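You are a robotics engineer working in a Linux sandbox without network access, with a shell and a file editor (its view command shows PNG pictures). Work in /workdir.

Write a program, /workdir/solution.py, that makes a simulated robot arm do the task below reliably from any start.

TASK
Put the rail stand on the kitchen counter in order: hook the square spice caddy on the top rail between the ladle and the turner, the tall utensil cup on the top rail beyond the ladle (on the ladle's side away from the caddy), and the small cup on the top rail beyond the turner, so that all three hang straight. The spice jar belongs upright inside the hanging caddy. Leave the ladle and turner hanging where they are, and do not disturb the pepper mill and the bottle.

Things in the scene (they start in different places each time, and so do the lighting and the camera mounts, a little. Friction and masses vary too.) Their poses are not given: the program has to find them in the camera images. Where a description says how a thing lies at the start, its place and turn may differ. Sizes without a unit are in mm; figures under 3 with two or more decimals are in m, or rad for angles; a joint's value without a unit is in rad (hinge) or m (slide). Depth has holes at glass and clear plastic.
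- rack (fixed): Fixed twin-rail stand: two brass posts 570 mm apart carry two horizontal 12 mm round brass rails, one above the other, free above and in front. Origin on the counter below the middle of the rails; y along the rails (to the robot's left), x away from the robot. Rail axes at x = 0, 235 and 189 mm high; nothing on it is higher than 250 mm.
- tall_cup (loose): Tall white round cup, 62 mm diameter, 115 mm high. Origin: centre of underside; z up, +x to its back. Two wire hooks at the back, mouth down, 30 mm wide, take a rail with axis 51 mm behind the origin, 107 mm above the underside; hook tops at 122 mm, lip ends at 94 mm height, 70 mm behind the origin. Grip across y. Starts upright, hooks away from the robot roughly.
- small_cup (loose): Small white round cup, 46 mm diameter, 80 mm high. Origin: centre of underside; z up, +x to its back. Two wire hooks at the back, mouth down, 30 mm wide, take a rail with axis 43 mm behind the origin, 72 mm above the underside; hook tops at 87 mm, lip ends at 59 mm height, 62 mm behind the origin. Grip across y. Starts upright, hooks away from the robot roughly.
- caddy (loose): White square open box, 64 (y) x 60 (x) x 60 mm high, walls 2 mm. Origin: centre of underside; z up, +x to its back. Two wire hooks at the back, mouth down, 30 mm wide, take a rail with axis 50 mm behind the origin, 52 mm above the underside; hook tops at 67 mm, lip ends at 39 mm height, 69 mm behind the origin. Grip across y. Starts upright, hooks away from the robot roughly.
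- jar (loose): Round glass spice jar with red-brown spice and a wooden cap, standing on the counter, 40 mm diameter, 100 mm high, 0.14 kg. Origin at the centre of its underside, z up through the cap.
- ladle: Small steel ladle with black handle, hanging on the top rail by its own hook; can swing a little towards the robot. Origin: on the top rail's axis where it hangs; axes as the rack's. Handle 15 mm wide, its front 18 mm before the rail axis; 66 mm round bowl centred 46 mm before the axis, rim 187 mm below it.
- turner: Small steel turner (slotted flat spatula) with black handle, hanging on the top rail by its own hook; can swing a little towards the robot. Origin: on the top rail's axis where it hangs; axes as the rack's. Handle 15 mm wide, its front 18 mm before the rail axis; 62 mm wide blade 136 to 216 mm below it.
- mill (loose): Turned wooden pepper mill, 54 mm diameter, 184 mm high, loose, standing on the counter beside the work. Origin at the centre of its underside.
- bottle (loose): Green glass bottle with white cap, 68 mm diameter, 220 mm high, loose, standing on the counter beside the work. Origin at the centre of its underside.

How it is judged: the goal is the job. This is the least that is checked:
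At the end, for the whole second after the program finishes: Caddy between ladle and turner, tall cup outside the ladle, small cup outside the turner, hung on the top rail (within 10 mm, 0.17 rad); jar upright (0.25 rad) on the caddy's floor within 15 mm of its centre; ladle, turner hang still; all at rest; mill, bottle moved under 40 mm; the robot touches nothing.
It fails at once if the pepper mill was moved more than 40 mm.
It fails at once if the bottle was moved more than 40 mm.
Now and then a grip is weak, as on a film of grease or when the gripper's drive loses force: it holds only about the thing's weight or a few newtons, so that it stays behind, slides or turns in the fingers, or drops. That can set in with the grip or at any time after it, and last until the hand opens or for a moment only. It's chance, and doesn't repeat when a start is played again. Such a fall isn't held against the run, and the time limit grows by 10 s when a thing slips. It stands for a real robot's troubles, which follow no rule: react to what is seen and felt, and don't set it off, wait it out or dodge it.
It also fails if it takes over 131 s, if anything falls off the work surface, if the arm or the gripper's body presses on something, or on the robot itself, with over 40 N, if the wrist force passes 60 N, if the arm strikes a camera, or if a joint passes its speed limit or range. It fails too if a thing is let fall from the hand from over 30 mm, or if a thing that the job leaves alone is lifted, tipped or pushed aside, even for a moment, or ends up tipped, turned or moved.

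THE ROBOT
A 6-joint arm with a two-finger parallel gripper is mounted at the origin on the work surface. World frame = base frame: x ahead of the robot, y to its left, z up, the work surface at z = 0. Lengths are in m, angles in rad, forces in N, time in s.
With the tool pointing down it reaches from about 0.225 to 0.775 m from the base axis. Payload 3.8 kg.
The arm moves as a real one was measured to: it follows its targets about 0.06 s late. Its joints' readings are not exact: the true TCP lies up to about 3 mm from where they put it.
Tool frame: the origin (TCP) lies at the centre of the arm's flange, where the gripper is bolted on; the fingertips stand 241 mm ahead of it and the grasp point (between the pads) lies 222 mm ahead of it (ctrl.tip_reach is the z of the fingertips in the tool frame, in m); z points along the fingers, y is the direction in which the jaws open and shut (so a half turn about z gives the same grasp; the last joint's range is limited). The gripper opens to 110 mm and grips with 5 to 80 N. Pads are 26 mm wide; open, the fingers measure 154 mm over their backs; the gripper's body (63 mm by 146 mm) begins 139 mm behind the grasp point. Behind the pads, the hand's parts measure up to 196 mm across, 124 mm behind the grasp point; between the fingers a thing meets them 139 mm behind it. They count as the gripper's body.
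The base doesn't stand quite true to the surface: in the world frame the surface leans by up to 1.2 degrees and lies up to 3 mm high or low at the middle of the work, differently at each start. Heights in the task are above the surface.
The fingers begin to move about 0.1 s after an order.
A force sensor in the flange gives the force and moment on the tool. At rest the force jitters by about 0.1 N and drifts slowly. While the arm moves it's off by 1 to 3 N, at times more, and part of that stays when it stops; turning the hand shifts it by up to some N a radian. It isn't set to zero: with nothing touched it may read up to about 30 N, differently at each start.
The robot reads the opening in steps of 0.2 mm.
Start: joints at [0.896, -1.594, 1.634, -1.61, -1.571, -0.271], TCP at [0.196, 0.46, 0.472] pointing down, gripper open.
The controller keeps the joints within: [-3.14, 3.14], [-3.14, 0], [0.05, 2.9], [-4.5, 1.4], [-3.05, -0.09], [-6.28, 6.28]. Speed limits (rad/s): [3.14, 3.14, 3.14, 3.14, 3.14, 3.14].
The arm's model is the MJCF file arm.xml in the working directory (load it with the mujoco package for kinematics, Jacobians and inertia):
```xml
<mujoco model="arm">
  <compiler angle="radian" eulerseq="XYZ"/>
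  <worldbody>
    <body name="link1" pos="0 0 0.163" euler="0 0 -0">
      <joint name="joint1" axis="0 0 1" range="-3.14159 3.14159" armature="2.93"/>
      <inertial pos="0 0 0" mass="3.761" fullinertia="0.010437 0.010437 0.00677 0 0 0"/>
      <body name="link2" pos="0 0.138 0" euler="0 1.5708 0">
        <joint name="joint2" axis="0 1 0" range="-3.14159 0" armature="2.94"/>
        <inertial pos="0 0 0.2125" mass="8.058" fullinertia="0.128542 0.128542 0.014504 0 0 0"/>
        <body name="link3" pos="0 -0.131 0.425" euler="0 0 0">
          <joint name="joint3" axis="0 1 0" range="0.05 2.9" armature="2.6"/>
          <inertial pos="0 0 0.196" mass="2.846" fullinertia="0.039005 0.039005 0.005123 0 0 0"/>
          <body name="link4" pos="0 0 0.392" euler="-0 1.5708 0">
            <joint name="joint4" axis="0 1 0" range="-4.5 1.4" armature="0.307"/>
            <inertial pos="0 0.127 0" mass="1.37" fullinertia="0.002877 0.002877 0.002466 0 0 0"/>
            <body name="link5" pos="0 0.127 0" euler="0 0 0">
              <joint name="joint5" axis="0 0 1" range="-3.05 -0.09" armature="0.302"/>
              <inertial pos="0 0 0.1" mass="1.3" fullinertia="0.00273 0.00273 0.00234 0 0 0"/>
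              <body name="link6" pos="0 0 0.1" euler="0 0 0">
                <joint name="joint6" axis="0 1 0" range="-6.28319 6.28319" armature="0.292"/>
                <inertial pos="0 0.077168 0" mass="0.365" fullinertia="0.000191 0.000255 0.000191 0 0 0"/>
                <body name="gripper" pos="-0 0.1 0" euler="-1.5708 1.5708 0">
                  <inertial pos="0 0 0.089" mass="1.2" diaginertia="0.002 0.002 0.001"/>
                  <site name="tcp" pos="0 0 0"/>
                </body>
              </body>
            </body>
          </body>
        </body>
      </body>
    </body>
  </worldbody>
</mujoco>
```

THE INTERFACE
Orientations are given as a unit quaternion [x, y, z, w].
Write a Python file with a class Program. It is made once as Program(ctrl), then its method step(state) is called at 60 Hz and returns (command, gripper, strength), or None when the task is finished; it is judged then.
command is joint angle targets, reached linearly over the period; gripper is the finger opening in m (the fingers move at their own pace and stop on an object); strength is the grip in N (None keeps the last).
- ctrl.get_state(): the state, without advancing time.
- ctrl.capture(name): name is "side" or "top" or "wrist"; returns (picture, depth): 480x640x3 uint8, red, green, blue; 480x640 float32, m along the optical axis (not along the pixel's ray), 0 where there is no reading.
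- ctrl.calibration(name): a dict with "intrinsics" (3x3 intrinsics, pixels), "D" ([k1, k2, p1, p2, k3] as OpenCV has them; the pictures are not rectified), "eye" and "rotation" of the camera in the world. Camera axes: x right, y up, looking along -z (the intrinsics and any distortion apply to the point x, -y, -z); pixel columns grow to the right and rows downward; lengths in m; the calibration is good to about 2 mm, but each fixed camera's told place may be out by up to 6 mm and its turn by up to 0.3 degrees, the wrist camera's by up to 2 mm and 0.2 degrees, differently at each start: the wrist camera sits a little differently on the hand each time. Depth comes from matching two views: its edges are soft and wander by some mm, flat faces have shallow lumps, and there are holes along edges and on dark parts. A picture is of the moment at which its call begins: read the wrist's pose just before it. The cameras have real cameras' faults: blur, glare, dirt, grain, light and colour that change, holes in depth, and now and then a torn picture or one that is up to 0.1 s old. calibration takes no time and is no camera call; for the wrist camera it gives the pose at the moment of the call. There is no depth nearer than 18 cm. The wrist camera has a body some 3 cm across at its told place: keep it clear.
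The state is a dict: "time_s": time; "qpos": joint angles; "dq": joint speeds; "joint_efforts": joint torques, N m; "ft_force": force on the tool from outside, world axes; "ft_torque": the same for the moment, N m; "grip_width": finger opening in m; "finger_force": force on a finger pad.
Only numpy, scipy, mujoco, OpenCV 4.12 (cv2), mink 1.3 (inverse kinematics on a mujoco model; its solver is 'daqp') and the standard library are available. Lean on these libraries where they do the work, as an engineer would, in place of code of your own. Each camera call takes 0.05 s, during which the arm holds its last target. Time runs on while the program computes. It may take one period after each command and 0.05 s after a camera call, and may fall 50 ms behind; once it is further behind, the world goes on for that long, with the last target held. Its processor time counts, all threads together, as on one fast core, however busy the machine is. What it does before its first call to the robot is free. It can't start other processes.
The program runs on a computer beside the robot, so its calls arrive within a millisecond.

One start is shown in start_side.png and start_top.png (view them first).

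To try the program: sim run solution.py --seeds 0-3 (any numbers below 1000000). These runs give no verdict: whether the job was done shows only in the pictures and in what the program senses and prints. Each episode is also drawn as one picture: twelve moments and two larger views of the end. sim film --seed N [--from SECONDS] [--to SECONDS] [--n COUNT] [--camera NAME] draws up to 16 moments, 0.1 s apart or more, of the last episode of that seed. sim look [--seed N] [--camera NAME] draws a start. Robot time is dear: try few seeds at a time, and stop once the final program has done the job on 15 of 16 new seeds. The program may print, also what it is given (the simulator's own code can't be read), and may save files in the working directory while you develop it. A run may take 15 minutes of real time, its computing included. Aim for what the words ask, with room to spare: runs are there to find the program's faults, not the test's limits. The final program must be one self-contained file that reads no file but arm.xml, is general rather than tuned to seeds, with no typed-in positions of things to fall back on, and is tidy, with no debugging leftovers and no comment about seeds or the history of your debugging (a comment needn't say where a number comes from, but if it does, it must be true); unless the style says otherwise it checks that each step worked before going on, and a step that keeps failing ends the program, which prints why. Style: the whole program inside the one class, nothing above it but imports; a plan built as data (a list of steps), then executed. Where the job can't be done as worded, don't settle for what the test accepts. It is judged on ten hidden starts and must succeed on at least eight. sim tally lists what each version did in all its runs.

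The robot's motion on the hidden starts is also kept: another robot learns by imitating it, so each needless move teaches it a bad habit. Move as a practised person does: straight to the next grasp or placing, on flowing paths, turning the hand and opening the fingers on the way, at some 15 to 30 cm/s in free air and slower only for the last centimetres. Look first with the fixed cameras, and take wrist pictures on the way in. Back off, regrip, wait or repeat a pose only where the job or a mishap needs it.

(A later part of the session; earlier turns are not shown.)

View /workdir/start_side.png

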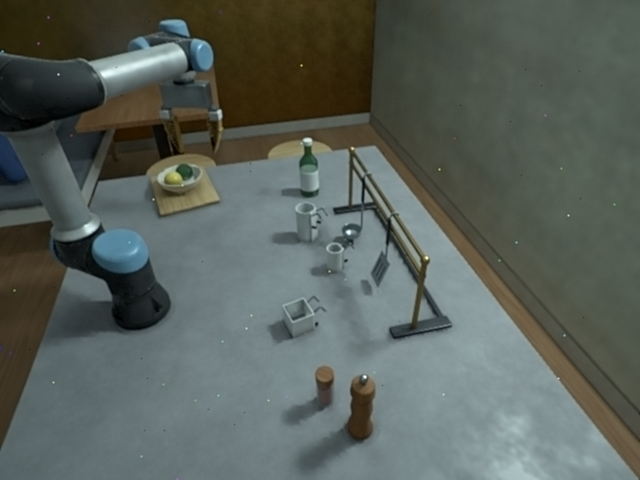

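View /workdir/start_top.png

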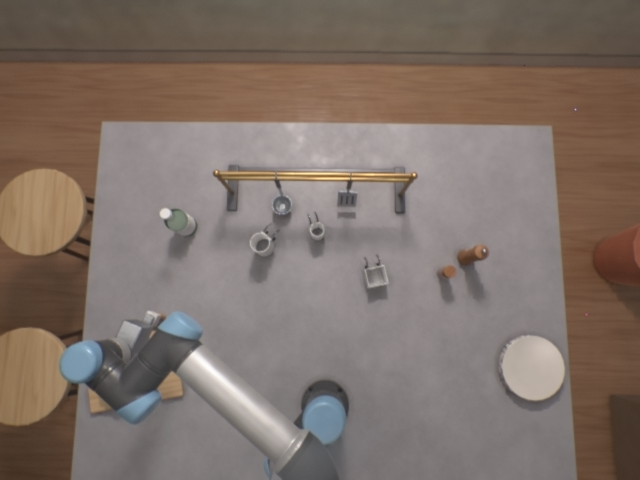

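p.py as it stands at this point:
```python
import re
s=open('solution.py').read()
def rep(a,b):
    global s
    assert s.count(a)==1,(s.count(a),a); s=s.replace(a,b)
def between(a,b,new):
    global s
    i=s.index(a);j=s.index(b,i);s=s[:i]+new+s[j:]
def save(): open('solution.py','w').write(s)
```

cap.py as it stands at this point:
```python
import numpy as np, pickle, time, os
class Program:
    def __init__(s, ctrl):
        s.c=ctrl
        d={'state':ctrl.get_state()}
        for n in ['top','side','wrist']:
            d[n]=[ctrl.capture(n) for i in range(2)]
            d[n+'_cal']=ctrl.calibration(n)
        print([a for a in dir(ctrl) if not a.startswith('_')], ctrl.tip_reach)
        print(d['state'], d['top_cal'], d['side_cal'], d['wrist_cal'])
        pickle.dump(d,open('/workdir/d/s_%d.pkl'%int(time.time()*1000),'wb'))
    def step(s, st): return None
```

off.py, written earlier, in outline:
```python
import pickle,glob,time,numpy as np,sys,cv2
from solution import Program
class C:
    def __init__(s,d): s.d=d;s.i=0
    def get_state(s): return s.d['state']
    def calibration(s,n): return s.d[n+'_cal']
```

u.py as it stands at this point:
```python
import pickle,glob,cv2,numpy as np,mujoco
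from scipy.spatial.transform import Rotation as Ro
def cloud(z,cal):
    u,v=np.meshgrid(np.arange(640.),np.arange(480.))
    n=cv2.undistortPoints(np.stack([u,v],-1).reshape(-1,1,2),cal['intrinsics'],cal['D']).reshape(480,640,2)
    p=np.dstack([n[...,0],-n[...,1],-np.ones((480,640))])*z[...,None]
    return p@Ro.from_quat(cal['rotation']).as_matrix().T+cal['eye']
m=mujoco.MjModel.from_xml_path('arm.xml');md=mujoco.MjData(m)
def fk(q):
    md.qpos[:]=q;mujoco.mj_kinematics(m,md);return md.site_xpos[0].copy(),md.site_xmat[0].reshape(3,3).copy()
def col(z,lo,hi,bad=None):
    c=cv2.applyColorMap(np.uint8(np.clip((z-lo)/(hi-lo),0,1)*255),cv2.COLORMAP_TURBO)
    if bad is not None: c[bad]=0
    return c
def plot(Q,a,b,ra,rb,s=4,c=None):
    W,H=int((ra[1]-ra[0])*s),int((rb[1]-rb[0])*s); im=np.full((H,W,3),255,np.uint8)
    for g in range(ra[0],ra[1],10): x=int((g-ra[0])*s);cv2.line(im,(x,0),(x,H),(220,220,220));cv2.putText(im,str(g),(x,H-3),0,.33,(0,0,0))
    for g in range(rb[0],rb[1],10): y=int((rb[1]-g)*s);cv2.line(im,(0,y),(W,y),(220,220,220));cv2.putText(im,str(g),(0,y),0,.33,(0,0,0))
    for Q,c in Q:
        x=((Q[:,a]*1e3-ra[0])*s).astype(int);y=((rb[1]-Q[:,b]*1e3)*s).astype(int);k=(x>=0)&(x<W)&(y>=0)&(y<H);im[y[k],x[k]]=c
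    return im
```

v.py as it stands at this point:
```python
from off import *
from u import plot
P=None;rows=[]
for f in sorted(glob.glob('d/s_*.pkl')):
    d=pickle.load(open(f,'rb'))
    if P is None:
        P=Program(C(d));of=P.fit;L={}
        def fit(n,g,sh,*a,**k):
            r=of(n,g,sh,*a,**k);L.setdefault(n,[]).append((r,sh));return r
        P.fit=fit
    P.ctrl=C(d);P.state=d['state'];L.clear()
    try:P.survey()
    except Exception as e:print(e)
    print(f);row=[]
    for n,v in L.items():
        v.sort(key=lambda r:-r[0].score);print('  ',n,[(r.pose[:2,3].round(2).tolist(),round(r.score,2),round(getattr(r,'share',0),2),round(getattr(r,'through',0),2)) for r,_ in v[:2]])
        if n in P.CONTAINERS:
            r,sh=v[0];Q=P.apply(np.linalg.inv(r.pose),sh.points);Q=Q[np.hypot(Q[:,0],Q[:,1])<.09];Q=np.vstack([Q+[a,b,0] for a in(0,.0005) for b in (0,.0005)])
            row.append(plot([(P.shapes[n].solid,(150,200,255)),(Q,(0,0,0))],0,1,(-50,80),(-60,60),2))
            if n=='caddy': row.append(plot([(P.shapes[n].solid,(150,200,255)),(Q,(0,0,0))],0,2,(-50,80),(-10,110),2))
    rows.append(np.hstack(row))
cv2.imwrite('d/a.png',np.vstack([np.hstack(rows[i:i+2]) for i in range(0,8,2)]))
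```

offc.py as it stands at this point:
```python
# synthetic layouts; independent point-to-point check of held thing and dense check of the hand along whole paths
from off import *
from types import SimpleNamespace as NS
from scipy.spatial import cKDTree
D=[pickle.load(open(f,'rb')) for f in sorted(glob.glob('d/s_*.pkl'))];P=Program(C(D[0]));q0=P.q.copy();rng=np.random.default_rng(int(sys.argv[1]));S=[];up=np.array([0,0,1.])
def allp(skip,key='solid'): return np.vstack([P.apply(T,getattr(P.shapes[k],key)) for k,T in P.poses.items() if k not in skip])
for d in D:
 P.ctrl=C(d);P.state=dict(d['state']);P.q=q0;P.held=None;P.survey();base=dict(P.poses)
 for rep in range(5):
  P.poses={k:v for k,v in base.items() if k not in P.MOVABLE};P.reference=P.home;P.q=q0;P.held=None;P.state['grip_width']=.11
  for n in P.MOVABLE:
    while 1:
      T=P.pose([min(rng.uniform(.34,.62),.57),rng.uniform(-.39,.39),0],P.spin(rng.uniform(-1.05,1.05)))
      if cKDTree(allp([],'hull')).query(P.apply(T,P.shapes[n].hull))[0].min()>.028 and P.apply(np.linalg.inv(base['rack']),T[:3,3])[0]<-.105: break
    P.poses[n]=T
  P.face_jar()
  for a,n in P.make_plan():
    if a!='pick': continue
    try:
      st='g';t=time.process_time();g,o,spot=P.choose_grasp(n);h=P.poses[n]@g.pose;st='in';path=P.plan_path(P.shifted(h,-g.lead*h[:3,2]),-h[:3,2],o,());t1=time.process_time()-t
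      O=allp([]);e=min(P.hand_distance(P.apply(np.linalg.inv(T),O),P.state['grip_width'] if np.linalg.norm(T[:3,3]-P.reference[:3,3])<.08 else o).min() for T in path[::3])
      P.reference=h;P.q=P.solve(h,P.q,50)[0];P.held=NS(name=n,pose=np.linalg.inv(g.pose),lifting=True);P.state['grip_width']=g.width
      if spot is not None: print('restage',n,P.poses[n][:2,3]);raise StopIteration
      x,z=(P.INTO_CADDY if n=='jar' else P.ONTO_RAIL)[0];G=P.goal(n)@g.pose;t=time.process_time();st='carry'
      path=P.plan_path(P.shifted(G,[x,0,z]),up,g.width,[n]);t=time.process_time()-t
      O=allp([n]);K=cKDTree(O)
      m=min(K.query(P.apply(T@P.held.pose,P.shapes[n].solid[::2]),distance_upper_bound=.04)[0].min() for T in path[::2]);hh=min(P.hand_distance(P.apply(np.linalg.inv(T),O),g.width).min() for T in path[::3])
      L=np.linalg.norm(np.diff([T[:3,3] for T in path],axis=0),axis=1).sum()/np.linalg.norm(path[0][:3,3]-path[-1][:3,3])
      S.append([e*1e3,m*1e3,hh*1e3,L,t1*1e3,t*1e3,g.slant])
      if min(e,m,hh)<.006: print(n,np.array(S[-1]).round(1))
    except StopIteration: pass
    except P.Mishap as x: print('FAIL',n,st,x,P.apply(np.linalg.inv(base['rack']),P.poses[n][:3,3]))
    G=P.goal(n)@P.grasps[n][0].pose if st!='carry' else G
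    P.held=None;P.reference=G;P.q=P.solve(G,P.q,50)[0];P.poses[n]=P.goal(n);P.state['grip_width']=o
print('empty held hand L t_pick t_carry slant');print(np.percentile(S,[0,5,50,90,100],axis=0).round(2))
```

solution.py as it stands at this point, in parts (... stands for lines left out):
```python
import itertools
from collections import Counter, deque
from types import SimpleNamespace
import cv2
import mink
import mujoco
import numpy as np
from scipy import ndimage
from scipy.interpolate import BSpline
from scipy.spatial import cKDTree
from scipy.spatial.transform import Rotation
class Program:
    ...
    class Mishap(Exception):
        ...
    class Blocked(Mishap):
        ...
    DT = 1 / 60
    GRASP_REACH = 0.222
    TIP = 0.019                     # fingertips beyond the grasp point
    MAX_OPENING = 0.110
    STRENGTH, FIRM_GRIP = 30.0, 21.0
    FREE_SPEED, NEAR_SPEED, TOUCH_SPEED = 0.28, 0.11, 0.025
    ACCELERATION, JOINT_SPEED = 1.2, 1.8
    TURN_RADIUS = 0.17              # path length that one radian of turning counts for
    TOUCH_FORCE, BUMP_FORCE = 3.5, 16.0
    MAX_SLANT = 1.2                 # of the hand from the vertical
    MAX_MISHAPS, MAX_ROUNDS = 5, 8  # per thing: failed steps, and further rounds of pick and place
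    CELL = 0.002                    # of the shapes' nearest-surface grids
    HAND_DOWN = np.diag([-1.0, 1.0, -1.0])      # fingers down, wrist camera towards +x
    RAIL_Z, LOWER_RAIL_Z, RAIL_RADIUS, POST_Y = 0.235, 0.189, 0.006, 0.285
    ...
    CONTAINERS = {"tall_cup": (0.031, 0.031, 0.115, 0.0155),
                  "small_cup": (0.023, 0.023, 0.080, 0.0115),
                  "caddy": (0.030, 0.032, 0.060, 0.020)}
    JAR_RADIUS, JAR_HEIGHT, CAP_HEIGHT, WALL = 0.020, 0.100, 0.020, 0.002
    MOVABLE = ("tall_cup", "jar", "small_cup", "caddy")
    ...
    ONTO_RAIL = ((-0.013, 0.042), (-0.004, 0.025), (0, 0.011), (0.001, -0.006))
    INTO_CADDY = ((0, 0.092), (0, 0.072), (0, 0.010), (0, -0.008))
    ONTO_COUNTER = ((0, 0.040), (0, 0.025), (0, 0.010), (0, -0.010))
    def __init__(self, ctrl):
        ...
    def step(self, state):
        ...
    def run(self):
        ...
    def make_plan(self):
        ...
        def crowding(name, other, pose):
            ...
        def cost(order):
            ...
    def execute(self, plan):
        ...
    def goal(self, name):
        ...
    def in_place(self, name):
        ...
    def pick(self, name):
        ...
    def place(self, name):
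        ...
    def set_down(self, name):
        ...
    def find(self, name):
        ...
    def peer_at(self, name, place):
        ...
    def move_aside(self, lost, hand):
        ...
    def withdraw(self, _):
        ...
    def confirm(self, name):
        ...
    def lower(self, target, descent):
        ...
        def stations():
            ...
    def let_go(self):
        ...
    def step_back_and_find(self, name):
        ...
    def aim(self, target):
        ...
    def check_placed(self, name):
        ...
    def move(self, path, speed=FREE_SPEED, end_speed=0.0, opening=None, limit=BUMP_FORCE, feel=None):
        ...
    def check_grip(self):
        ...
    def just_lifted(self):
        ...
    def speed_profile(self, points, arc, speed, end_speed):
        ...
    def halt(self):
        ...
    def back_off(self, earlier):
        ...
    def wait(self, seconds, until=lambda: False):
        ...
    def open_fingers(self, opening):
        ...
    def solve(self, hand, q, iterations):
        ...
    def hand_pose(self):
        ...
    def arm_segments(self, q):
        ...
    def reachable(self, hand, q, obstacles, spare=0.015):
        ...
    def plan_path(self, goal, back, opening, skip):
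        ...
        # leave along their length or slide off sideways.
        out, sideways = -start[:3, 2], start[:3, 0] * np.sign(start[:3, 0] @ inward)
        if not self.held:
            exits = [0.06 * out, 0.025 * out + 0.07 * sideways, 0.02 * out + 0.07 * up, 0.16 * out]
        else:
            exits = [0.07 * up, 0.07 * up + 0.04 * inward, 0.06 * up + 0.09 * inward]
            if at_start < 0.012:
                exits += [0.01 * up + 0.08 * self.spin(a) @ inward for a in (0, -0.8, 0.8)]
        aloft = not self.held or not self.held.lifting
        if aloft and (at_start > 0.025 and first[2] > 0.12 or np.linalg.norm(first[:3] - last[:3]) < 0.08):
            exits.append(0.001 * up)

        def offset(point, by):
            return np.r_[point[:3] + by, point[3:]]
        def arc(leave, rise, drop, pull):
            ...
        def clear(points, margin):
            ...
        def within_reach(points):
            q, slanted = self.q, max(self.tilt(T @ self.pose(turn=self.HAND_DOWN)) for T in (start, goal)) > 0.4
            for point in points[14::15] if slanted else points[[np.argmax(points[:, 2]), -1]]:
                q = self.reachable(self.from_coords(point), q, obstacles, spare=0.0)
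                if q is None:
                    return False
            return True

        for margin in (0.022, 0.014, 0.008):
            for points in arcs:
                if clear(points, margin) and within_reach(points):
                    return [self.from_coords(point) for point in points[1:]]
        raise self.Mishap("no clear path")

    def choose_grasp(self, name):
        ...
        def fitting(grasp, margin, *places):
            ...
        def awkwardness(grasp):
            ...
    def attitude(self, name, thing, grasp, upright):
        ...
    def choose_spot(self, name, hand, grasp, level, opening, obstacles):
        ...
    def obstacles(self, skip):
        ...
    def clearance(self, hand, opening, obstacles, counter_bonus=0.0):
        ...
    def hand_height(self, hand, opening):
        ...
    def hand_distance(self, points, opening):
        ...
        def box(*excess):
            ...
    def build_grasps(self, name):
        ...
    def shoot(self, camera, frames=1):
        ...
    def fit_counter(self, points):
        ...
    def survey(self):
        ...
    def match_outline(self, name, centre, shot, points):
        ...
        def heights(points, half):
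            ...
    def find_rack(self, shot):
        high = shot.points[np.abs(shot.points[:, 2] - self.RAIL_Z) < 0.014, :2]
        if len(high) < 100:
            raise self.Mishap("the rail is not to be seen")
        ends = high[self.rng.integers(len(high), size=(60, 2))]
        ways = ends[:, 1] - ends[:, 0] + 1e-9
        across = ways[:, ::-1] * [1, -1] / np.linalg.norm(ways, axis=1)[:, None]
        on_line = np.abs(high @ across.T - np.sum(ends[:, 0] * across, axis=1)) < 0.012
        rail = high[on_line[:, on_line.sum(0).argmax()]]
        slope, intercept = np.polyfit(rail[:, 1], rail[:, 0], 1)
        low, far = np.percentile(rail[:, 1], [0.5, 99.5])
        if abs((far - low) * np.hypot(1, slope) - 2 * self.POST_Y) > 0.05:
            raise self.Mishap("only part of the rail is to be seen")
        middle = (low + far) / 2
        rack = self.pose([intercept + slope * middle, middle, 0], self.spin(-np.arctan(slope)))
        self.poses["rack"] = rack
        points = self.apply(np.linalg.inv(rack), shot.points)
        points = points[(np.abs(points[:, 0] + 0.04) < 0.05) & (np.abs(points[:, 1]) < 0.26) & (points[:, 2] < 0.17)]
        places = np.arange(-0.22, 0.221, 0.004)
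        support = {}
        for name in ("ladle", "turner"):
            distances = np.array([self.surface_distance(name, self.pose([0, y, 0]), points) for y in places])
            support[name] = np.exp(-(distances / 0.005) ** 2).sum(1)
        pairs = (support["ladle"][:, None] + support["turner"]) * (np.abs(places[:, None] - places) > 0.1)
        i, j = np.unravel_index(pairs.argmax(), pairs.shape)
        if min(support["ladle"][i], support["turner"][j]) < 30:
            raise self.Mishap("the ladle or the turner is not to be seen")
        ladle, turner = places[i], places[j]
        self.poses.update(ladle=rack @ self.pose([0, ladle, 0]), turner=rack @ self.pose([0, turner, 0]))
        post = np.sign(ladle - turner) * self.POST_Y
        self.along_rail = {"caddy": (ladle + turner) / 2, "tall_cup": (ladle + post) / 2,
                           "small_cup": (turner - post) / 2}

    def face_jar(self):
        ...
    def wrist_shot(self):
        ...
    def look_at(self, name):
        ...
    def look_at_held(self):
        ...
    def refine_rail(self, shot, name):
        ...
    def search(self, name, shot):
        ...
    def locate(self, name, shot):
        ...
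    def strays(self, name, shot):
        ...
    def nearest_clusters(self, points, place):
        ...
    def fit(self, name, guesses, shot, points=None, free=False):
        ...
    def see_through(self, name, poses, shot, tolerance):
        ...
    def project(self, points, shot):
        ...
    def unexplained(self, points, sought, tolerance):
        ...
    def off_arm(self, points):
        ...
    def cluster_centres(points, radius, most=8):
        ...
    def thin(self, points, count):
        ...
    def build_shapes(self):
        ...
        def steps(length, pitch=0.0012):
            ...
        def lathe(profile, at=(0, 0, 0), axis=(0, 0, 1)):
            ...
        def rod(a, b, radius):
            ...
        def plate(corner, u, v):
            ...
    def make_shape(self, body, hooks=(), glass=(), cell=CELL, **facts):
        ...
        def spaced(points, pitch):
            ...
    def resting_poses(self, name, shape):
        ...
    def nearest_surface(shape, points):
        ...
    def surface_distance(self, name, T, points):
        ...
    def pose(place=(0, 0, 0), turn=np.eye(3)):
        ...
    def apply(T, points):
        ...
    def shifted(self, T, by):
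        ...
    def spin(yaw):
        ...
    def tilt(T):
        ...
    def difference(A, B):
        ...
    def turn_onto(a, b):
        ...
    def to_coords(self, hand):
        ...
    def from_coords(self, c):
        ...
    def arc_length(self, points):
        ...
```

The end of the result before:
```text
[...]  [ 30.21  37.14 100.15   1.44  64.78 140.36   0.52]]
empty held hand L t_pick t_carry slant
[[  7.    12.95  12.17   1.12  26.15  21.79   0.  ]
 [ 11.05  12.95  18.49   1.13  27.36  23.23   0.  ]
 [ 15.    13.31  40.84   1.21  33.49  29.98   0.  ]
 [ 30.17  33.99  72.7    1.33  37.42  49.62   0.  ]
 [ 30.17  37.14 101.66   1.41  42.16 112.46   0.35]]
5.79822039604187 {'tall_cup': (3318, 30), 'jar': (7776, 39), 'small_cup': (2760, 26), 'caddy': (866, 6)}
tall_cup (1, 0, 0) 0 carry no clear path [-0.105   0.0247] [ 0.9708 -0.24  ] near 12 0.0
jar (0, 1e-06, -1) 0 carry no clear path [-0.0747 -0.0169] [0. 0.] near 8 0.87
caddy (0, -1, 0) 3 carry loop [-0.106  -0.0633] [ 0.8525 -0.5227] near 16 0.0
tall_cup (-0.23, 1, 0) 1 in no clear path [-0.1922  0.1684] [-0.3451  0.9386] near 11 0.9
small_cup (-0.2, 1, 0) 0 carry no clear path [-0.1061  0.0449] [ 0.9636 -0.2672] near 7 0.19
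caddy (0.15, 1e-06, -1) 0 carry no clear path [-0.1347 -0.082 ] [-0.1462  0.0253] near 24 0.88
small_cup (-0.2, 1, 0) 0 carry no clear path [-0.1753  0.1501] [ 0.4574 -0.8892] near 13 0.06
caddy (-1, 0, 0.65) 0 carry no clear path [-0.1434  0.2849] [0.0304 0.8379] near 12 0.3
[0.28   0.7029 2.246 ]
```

```bash
cd /workdir; cat > p1.py <<'E'
from p import *
rep("for margin in (0.022, 0.014, 0.008):","for margin in (0.022, 0.014, 0.008, 0.005):")
rep("exits += [0.01 * up + 0.08","exits += [0.08 * out] + [0.01 * up + 0.08")
save()
E
python p1.py; sim run solution.py --seeds 204,300-306 | grep -v printed
```

```text
seed 204: ran (27.61 s, 0.33 s of it while the program computed)
  peaks (forces smoothed over 0.04 s; joint_speed as a share of its limit): {'wrist_N': 6.54, 'joint_speed': 0.55}
    Done at 26.3 s: the containers hang and the jar is in the caddy.
seed 300: ran (27.44 s, 0.26 s of it while the program computed)
  peaks (forces smoothed over 0.04 s; joint_speed as a share of its limit): {'wrist_N': 9.74, 'joint_speed': 0.26}
    Done at 26.1 s: the containers hang and the jar is in the caddy.
seed 301: ran (28.62 s, 0.32 s of it while the program computed)
  peaks (forces smoothed over 0.04 s; joint_speed as a share of its limit): {'wrist_N': 7.37, 'joint_speed': 0.36}
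    Done at 27.3 s: the containers hang and the jar is in the caddy.
seed 302: ran (27.44 s, 0.24 s of it while the program computed)
  peaks (forces smoothed over 0.04 s; joint_speed as a share of its limit): {'wrist_N': 8.19, 'joint_speed': 0.32}
    Done at 26.1 s: the containers hang and the jar is in the caddy.
seed 303: ran (28.15 s, 0.3 s of it while the program computed)
  peaks (forces smoothed over 0.04 s; joint_speed as a share of its limit): {'wrist_N': 8.74, 'joint_speed': 0.42}
    Done at 26.8 s: the containers hang and the jar is in the caddy.
seed 304: ran (28.09 s, 0.28 s of it while the program computed)
  peaks (forces smoothed over 0.04 s; joint_speed as a share of its limit): {'wrist_N': 7.73, 'joint_speed': 0.35}
    Done at 26.7 s: the containers hang and the jar is in the caddy.
seed 305: ran (27.07 s, 0.27 s of it while the program computed)
  peaks (forces smoothed over 0.04 s; joint_speed as a share of its limit): {'wrist_N': 7.48, 'joint_speed': 0.37}
    Done at 25.7 s: the containers hang and the jar is in the caddy.
seed 306: ran (2.1 s)
  peaks (forces smoothed over 0.04 s; joint_speed as a share of its limit): {'wrist_N': 0.02, 'joint_speed': 0.0}
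    Survey failed: only part of the rail is to be seen
    Survey failed: only part of the rail is to be seen
    Survey failed: only part of the rail is to be seen
    Stopped: the scene could not be made out.
seed 204 drawn, picture: /workdir/pics/film_43_204.png
seed 300 drawn, picture: /workdir/pics/film_43_300.png
seed 301 drawn, picture: /workdir/pics/film_43_301.png
seed 302 drawn, picture: /workdir/pics/film_43_302.png
seed 303 drawn, picture: /workdir/pics/film_43_303.png
seed 304 drawn, picture: /workdir/pics/film_43_304.png
seed 305 drawn, picture: /workdir/pics/film_43_305.png
seed 306 drawn, picture: /workdir/pics/film_43_306.png
8 run
```

```bash
cd /workdir; mkdir -p d/old; sed -i 's/range(2)/range(3)/; /print/d' cap.py; sim run cap.py --seeds 306 | head -1; cat > v.py <<'E'
from off import *
from u import col,plot
d=pickle.load(open(sorted(glob.glob('d/s_*.pkl'))[-1],'rb'));P=Program(C(d));sh=P.shoot('top',3);z=d['top'][0][1]
a=cv2.resize(np.hstack([d['top'][0][0][120:320,130:520,::-1],col(z,1.15,1.55,z==0)[120:320,130:520]]),None,fx=2,fy=2,interpolation=0)
h=sh.points[abs(sh.points[:,2]-.235)<.014];b=plot([(sh.points[sh.points[:,2]>.15],(255,150,0)),(h,(0,0,0))],1,0,(-520,520),(450,800),1.5)
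cv2.imwrite('d/a.png',np.vstack([a,b]))
E
python v.py
```

View /workdir/d/a.png

```text
seed 306: ran (1.75 s)
```

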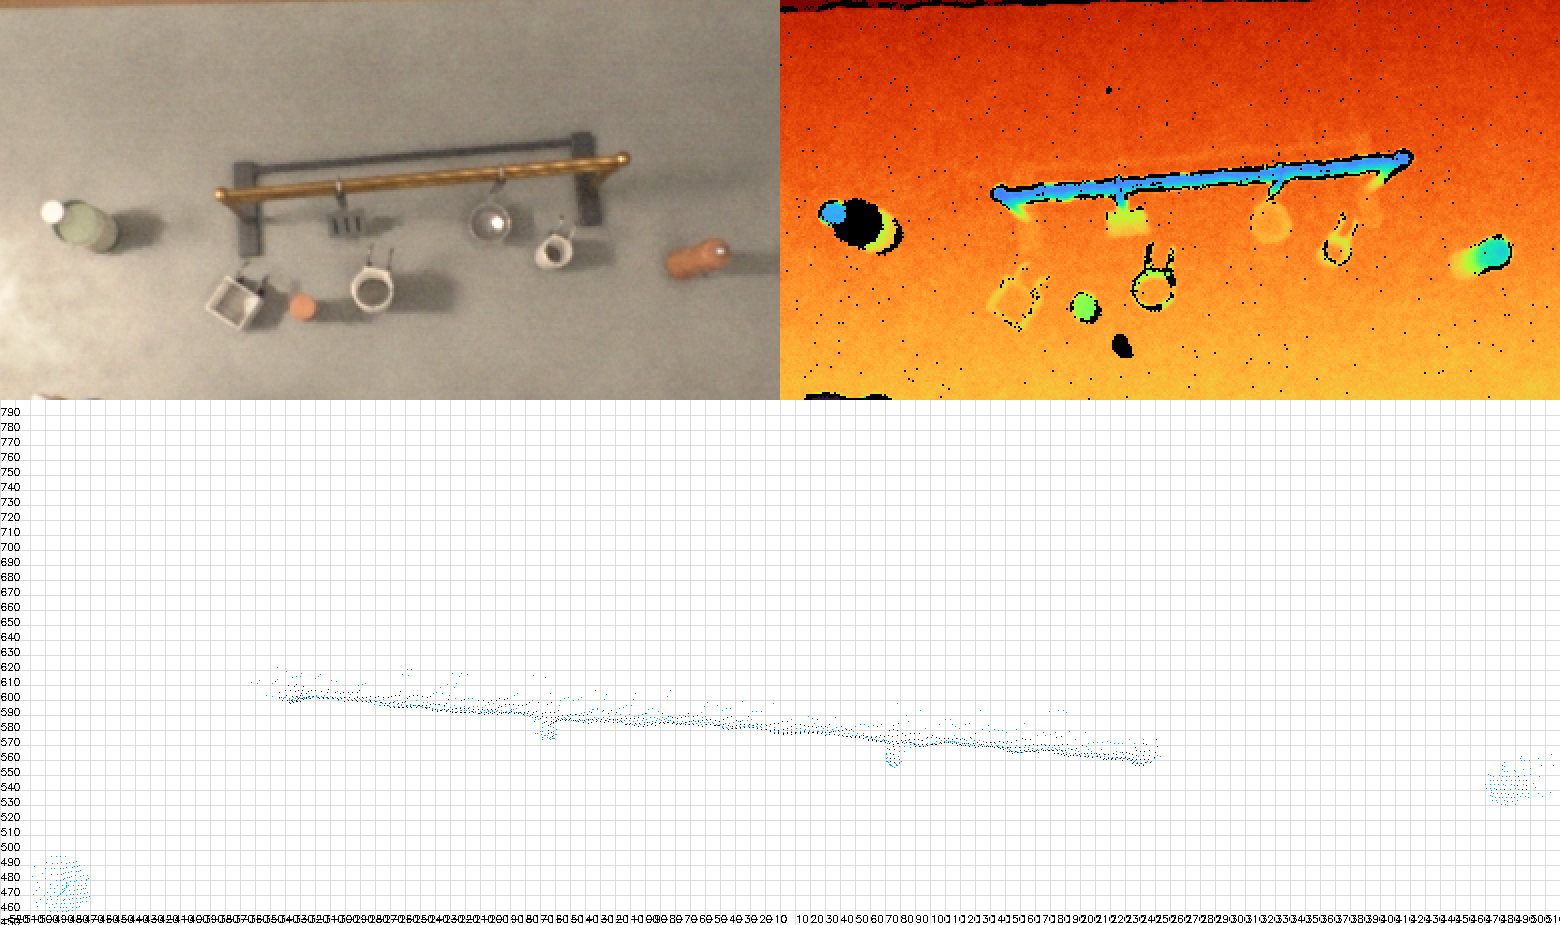

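```bash
cd /workdir; cat > p1.py <<'E'
from p import *
rep('''        slope, intercept = np.polyfit(rail[:, 1], rail[:, 0], 1)
''','''        rail = rail[np.abs(rail[:, 1] - np.median(rail[:, 1])) < self.POST_Y + 0.06]      # the bottle is as high
        slope, intercept = np.polyfit(rail[:, 1], rail[:, 0], 1)
''')
save()
E
python p1.py; sim run cap.py --seeds 400-423 | grep -c "ran"; cat > v.py <<'E'
from off import *
P=None;ims=[]
for f in sorted(glob.glob('d/s_*.pkl'))[8:]:
    d=pickle.load(open(f,'rb'))
    if P is None:
        P=Program(C(d));L={}
        def w(o):
            def g(n,*a,**k):
                r=o(n,*a,**k);L.setdefault(n,[]).append(round(float(r.score),2));return r
            return g
        P.fit=w(P.fit);P.match_outline=w(P.match_outline)
    P.ctrl=C(d);P.state=d['state'];L.clear()
    try:P.survey();P.make_plan()
    except Exception as e:print('FAIL',e)
    z=[x[1]==0 for x in d['top']];k=np.ones((5,5),np.uint8);b=[cv2.erode(x.astype('u1'),k)[140:320,200:450] for x in z]
    print(P.poses['rack'][:2,3],{n[:4]:sorted(v)[::-1][:2] for n,v in L.items()},[int(x.sum()) for x in b],int((b[0]&b[2]).sum()))
    sh=P.shoot('top');im=cv2.resize(d['top'][0][0][:,:,::-1],None,fx=1.5,fy=1.5)
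    for n,T in P.poses.items():
        uv=P.project(P.apply(T,P.shapes[n].hull[::2 if n in P.CONTAINERS else 5]),sh)[0]*1.5+.25
        for u,v in uv.astype(int): im[v,u]={'tall_cup':(0,0,255),'small_cup':(255,0,0),'ladle':(0,0,255),'turner':(255,0,0)}.get(n,(0,255,0))
    ims.append(im[215:490,180:790])
cv2.imwrite('d/a.png',np.vstack([np.hstack(ims[i:i+3]) for i in range(0,24,3)]))
E
python v.py
```

View /workdir/d/a.png

```text
24
[ 0.5827 -0.042 ] {'bott': [254.85], 'mill': [381.01], 'jar': [0.73, 0.52], 'tall': [0.89], 'smal': [0.94, 0.52], 'cadd': [0.95, 0.93]} [20, 0, 117] 0
[0.6867 0.0854] {'bott': [265.19], 'mill': [404.84], 'jar': [0.96, 0.53], 'tall': [0.92], 'smal': [0.96], 'cadd': [0.91, 0.89]} [27, 0, 31] 0
[0.6934 0.0413] {'bott': [245.45], 'mill': [389.0], 'jar': [0.96, 0.54], 'tall': [0.97], 'smal': [0.93, 0.52], 'cadd': [0.94, 0.93]} [0, 0, 0] 0
[0.6749 0.1154] {'bott': [243.35], 'mill': [369.76], 'jar': [0.85, 0.4], 'tall': [0.95], 'smal': [0.95], 'cadd': [0.97, 0.95]} [0, 4, 28] 0
[0.6981 0.0565] {'bott': [238.56], 'mill': [391.66], 'jar': [0.76, 0.57], 'tall': [0.96, 0.96], 'smal': [0.95, 0.47], 'cadd': [0.9, 0.9]} [6, 10, 17] 0
[0.6504 0.0965] {'bott': [256.17], 'mill': [385.79], 'jar': [0.85, 0.56], 'tall': [0.93, 0.92], 'smal': [0.95, 0.53], 'cadd': [0.92, 0.9]} [0, 0, 1] 0
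[ 0.5616 -0.0899] {'bott': [240.84], 'mill': [392.13], 'jar': [0.95, 0.51], 'tall': [0.95, 0.92], 'smal': [0.93, 0.45], 'cadd': [0.93, 0.48]} [0, 0, 62] 0
[ 0.6808 -0.0471] {'bott': [267.2], 'mill': [367.46], 'jar': [0.86, 0.5], 'tall': [0.95, 0.94], 'smal': [0.96, 0.44], 'cadd': [0.92, 0.9]} [0, 0, 1] 0
[0.6768 0.0243] {'bott': [258.23], 'mill': [380.4], 'jar': [0.92, 0.46], 'tall': [0.94], 'smal': [0.96, 0.55], 'cadd': [0.93, 0.93]} [0, 22, 22] 0
[ 0.6807 -0.088 ] {'bott': [234.18], 'mill': [379.43], 'jar': [0.82, 0.47], 'tall': [0.89, 0.89], 'smal': [0.95, 0.41], 'cadd': [0.85, 0.83]} [0, 61, 0] 0
[ 0.6422 -0.113 ] {'bott': [235.66], 'mill': [367.44], 'jar': [0.97, 0.5], 'tall': [0.96], 'smal': [0.95, 0.52], 'cadd': [0.94, 0.93]} [0, 0, 0] 0
[0.6706 0.0925] {'bott': [231.27], 'mill': [388.72], 'jar': [0.96, 0.56], 'tall': [0.95, 0.95], 'smal': [0.96, 0.46], 'cadd': [0.95, 0.92]} [0, 26, 2] 0
[0.584  0.1667] {'bott': [247.58], 'mill': [360.11], 'jar': [0.86, 0.54], 'tall': [0.95, 0.94], 'smal': [0.93, 0.52], 'cadd': [0.92, 0.92]} [27, 0, 0] 0
[0.5889 0.0232] {'bott': [271.96], 'mill': [370.2], 'jar': [0.74, 0.44], 'tall': [0.87], 'smal': [0.96], 'cadd': [0.94, 0.43]} [0, 0, 0] 0
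[0.6463 0.079 ] {'bott': [211.35], 'mill': [365.93], 'jar': [0.94, 0.52], 'tall': [0.82], 'smal': [0.95, 0.38], 'cadd': [0.89, 0.88]} [5, 5, 5] 3
[0.6338 0.0744] {'bott': [217.97], 'mill': [364.98], 'jar': [0.98, 0.45], 'tall': [0.78, 0.76], 'smal': [0.88, 0.39], 'cadd': [0.95, 0.46]} [20, 8, 3] 0
[ 0.7015 -0.0424] {'bott': [249.16], 'mill': [401.28], 'jar': [0.9, 0.53], 'tall': [0.93, 0.92], 'smal': [0.93, 0.48], 'cadd': [0.94, 0.94]} [11, 0, 0] 0
[ 0.5988 -0.0837] {'bott': [252.97], 'mill': [367.37], 'jar': [0.97, 0.48], 'tall': [0.89], 'smal': [0.88, 0.48], 'cadd': [0.89, 0.88]} [15, 2, 3] 3
[0.5529 0.0442] {'bott': [259.3], 'mill': [325.95], 'jar': [0.96, 0.53], 'tall': [0.95, 0.93], 'smal': [0.94], 'cadd': [0.94, 0.42]} [9, 7, 24] 6
[0.6489 0.0328] {'bott': [251.15], 'mill': [385.99], 'jar': [0.96, 0.53], 'tall': [0.97], 'smal': [0.95, 0.55], 'cadd': [0.92, 0.91]} [8, 0, 0] 0
[ 0.6727 -0.005 ] {'bott': [219.33], 'mill': [333.14], 'jar': [0.85, 0.54], 'tall': [0.94], 'smal': [0.93], 'cadd': [0.95, 0.94]} [0, 0, 3] 0
[0.6714 0.0391] {'bott': [248.39], 'mill': [374.56], 'jar': [0.95, 0.57], 'tall': [0.97, 0.96], 'smal': [0.94, 0.48], 'cadd': [0.94, 0.93]} [7, 0, 0] 0
[0.6504 0.1025] {'bott': [238.17], 'mill': [337.29], 'jar': [0.89, 0.52], 'tall': [0.96], 'smal': [0.95, 0.51], 'cadd': [0.93, 0.92]} [0, 0, 8] 0
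[0.5799 0.1035] {'bott': [242.81], 'mill': [350.41], 'jar': [0.88, 0.49], 'tall': [0.96], 'smal': [0.92, 0.59], 'cadd': [0.95, 0.44]} [0, 0, 0] 0
[ 0.6891 -0.0648] {'bott': [228.33], 'mill': [358.92], 'jar': [0.93, 0.49], 'tall': [0.96], 'smal': [0.93], 'cadd': [0.9, 0.9]} [14, 15, 15] 13
```

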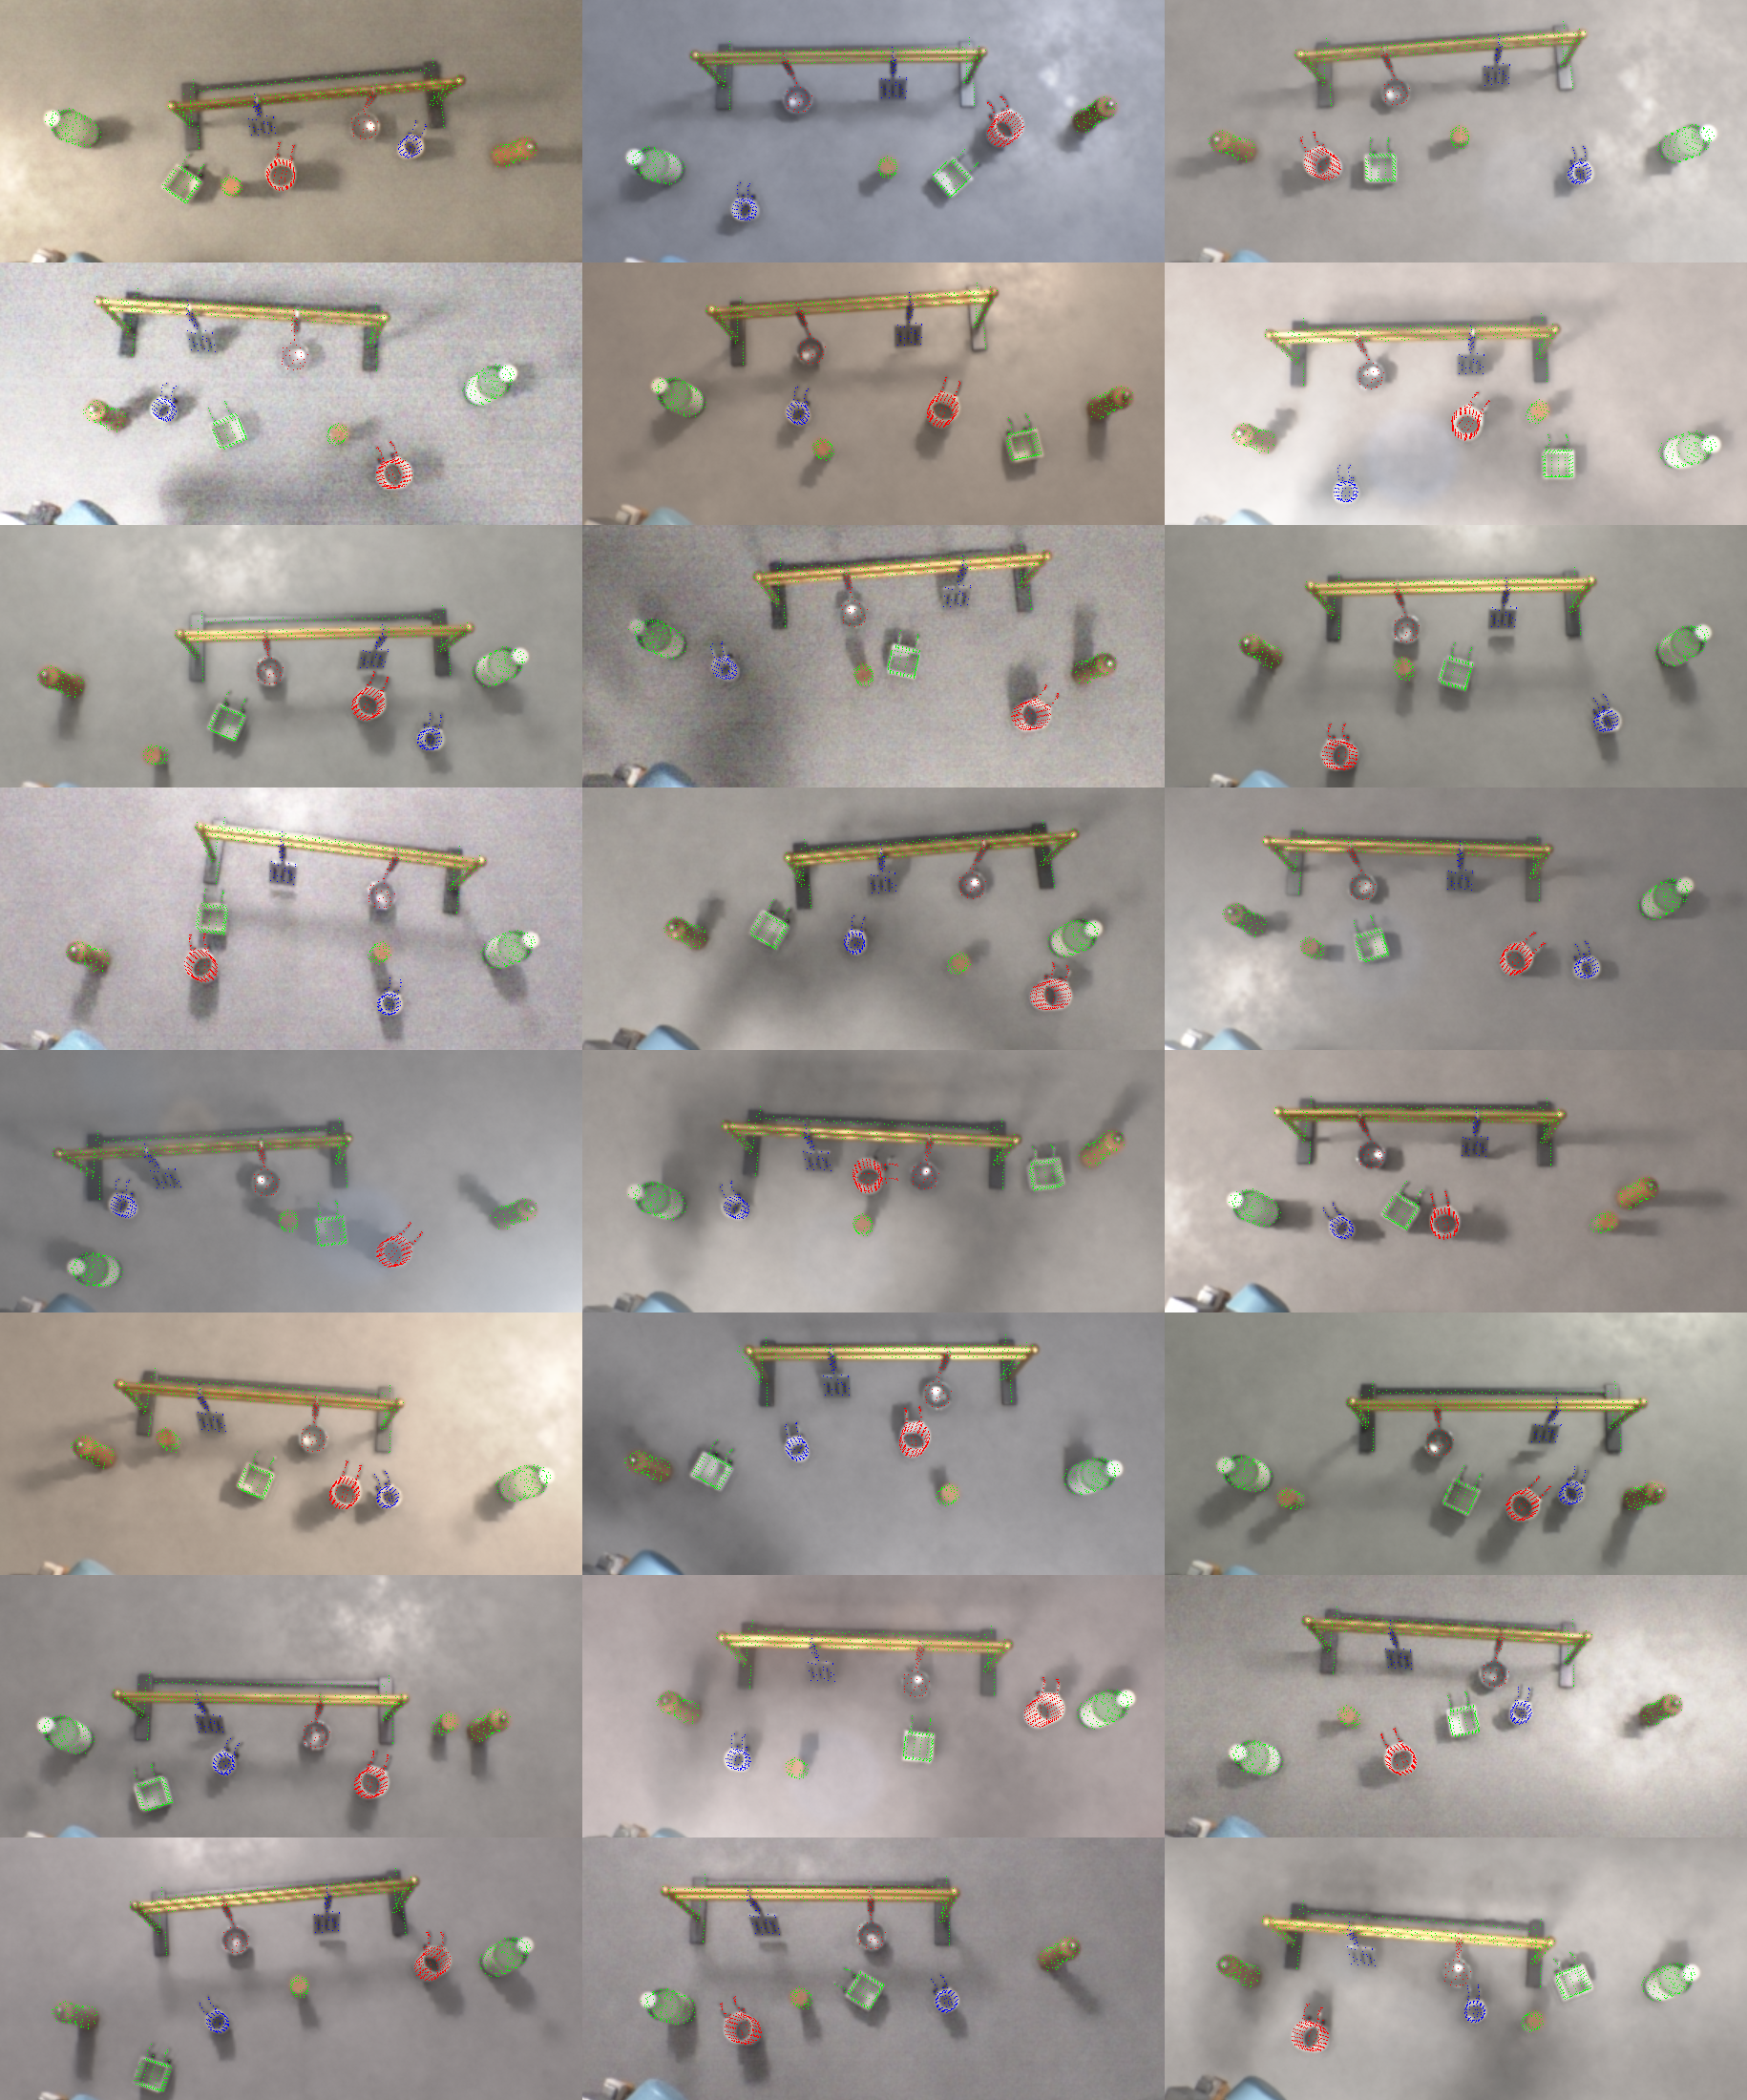

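```bash
cd /workdir; cat > v2.py <<'E'
from off import *
from u import col
fs=sorted(glob.glob('d/s_*.pkl'));d=pickle.load(open(fs[21],'rb'));z=d['top'][0][1]
a=np.hstack([cv2.resize(x,None,fx=4,fy=4) for x in (d['top'][0][0][160:310,240:410,::-1],col(z,1.15,1.5,z==0)[160:310,240:410],d['side'][0][0][170:320,280:450,::-1])]);cv2.imwrite('d/b.png',a)
E
python v2.py; sed -e 's/for rep in range(5)/for rep in range(1)/' -e 's/^    P.poses\[n\]=T$/    P.poses[n]=base[n]/' -e "s/      if min(e,m,hh)<.006: print(n,/      if min(e,m,hh)<.008 or g.slant>.3 or max(t,t1)>.07: print(n,P.apply(np.linalg.inv(base['rack']),P.poses[n][:3,3])[:2],/" offc.py > offd.py; OMP_NUM_THREADS=1 OPENBLAS_NUM_THREADS=1 python offd.py 1
```

View /workdir/d/b.png

```text
jar [-0.3154  0.3724] [ 7.  37.1 88.9  1.1 32.  27.8  0. ]
caddy [-0.1472  0.0321] [ 7.  13.  43.9  1.2 30.3 25.7  0. ]
tall_cup [-0.2172 -0.388 ] [ 7.  13.  44.9  1.2 27.5 21.7  0. ]
tall_cup [-0.0563  0.0069] [15.  13.  13.3  1.3 57.7 45.8  0.5]
caddy [-0.025  -0.3923] [ 7.  13.  22.5  1.4 29.5 71.6  0. ]
jar [-0.018  -0.4137] [15.  23.6 19.3  1.3 34.8 76.9  0. ]
caddy [-0.0429 -0.3721] [ 15.   13.1  11.6   1.5  33.2 215.5   0. ]
small_cup [-0.1311 -0.1521] [11.1 13.6 29.6  1.4 30.4 74.8  0.2]
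empty held hand L t_pick t_carry slant
[[  7.    12.95  11.55   1.11  24.11  19.99   0.  ]
 [ 11.05  12.96  18.87   1.13  26.71  21.79   0.  ]
 [ 15.    13.33  37.12   1.24  29.28  28.92   0.  ]
 [ 30.17  34.35  63.98   1.34  34.05  52.13   0.  ]
 [ 30.17  37.14 101.74   1.51  57.7  215.51   0.52]]
```

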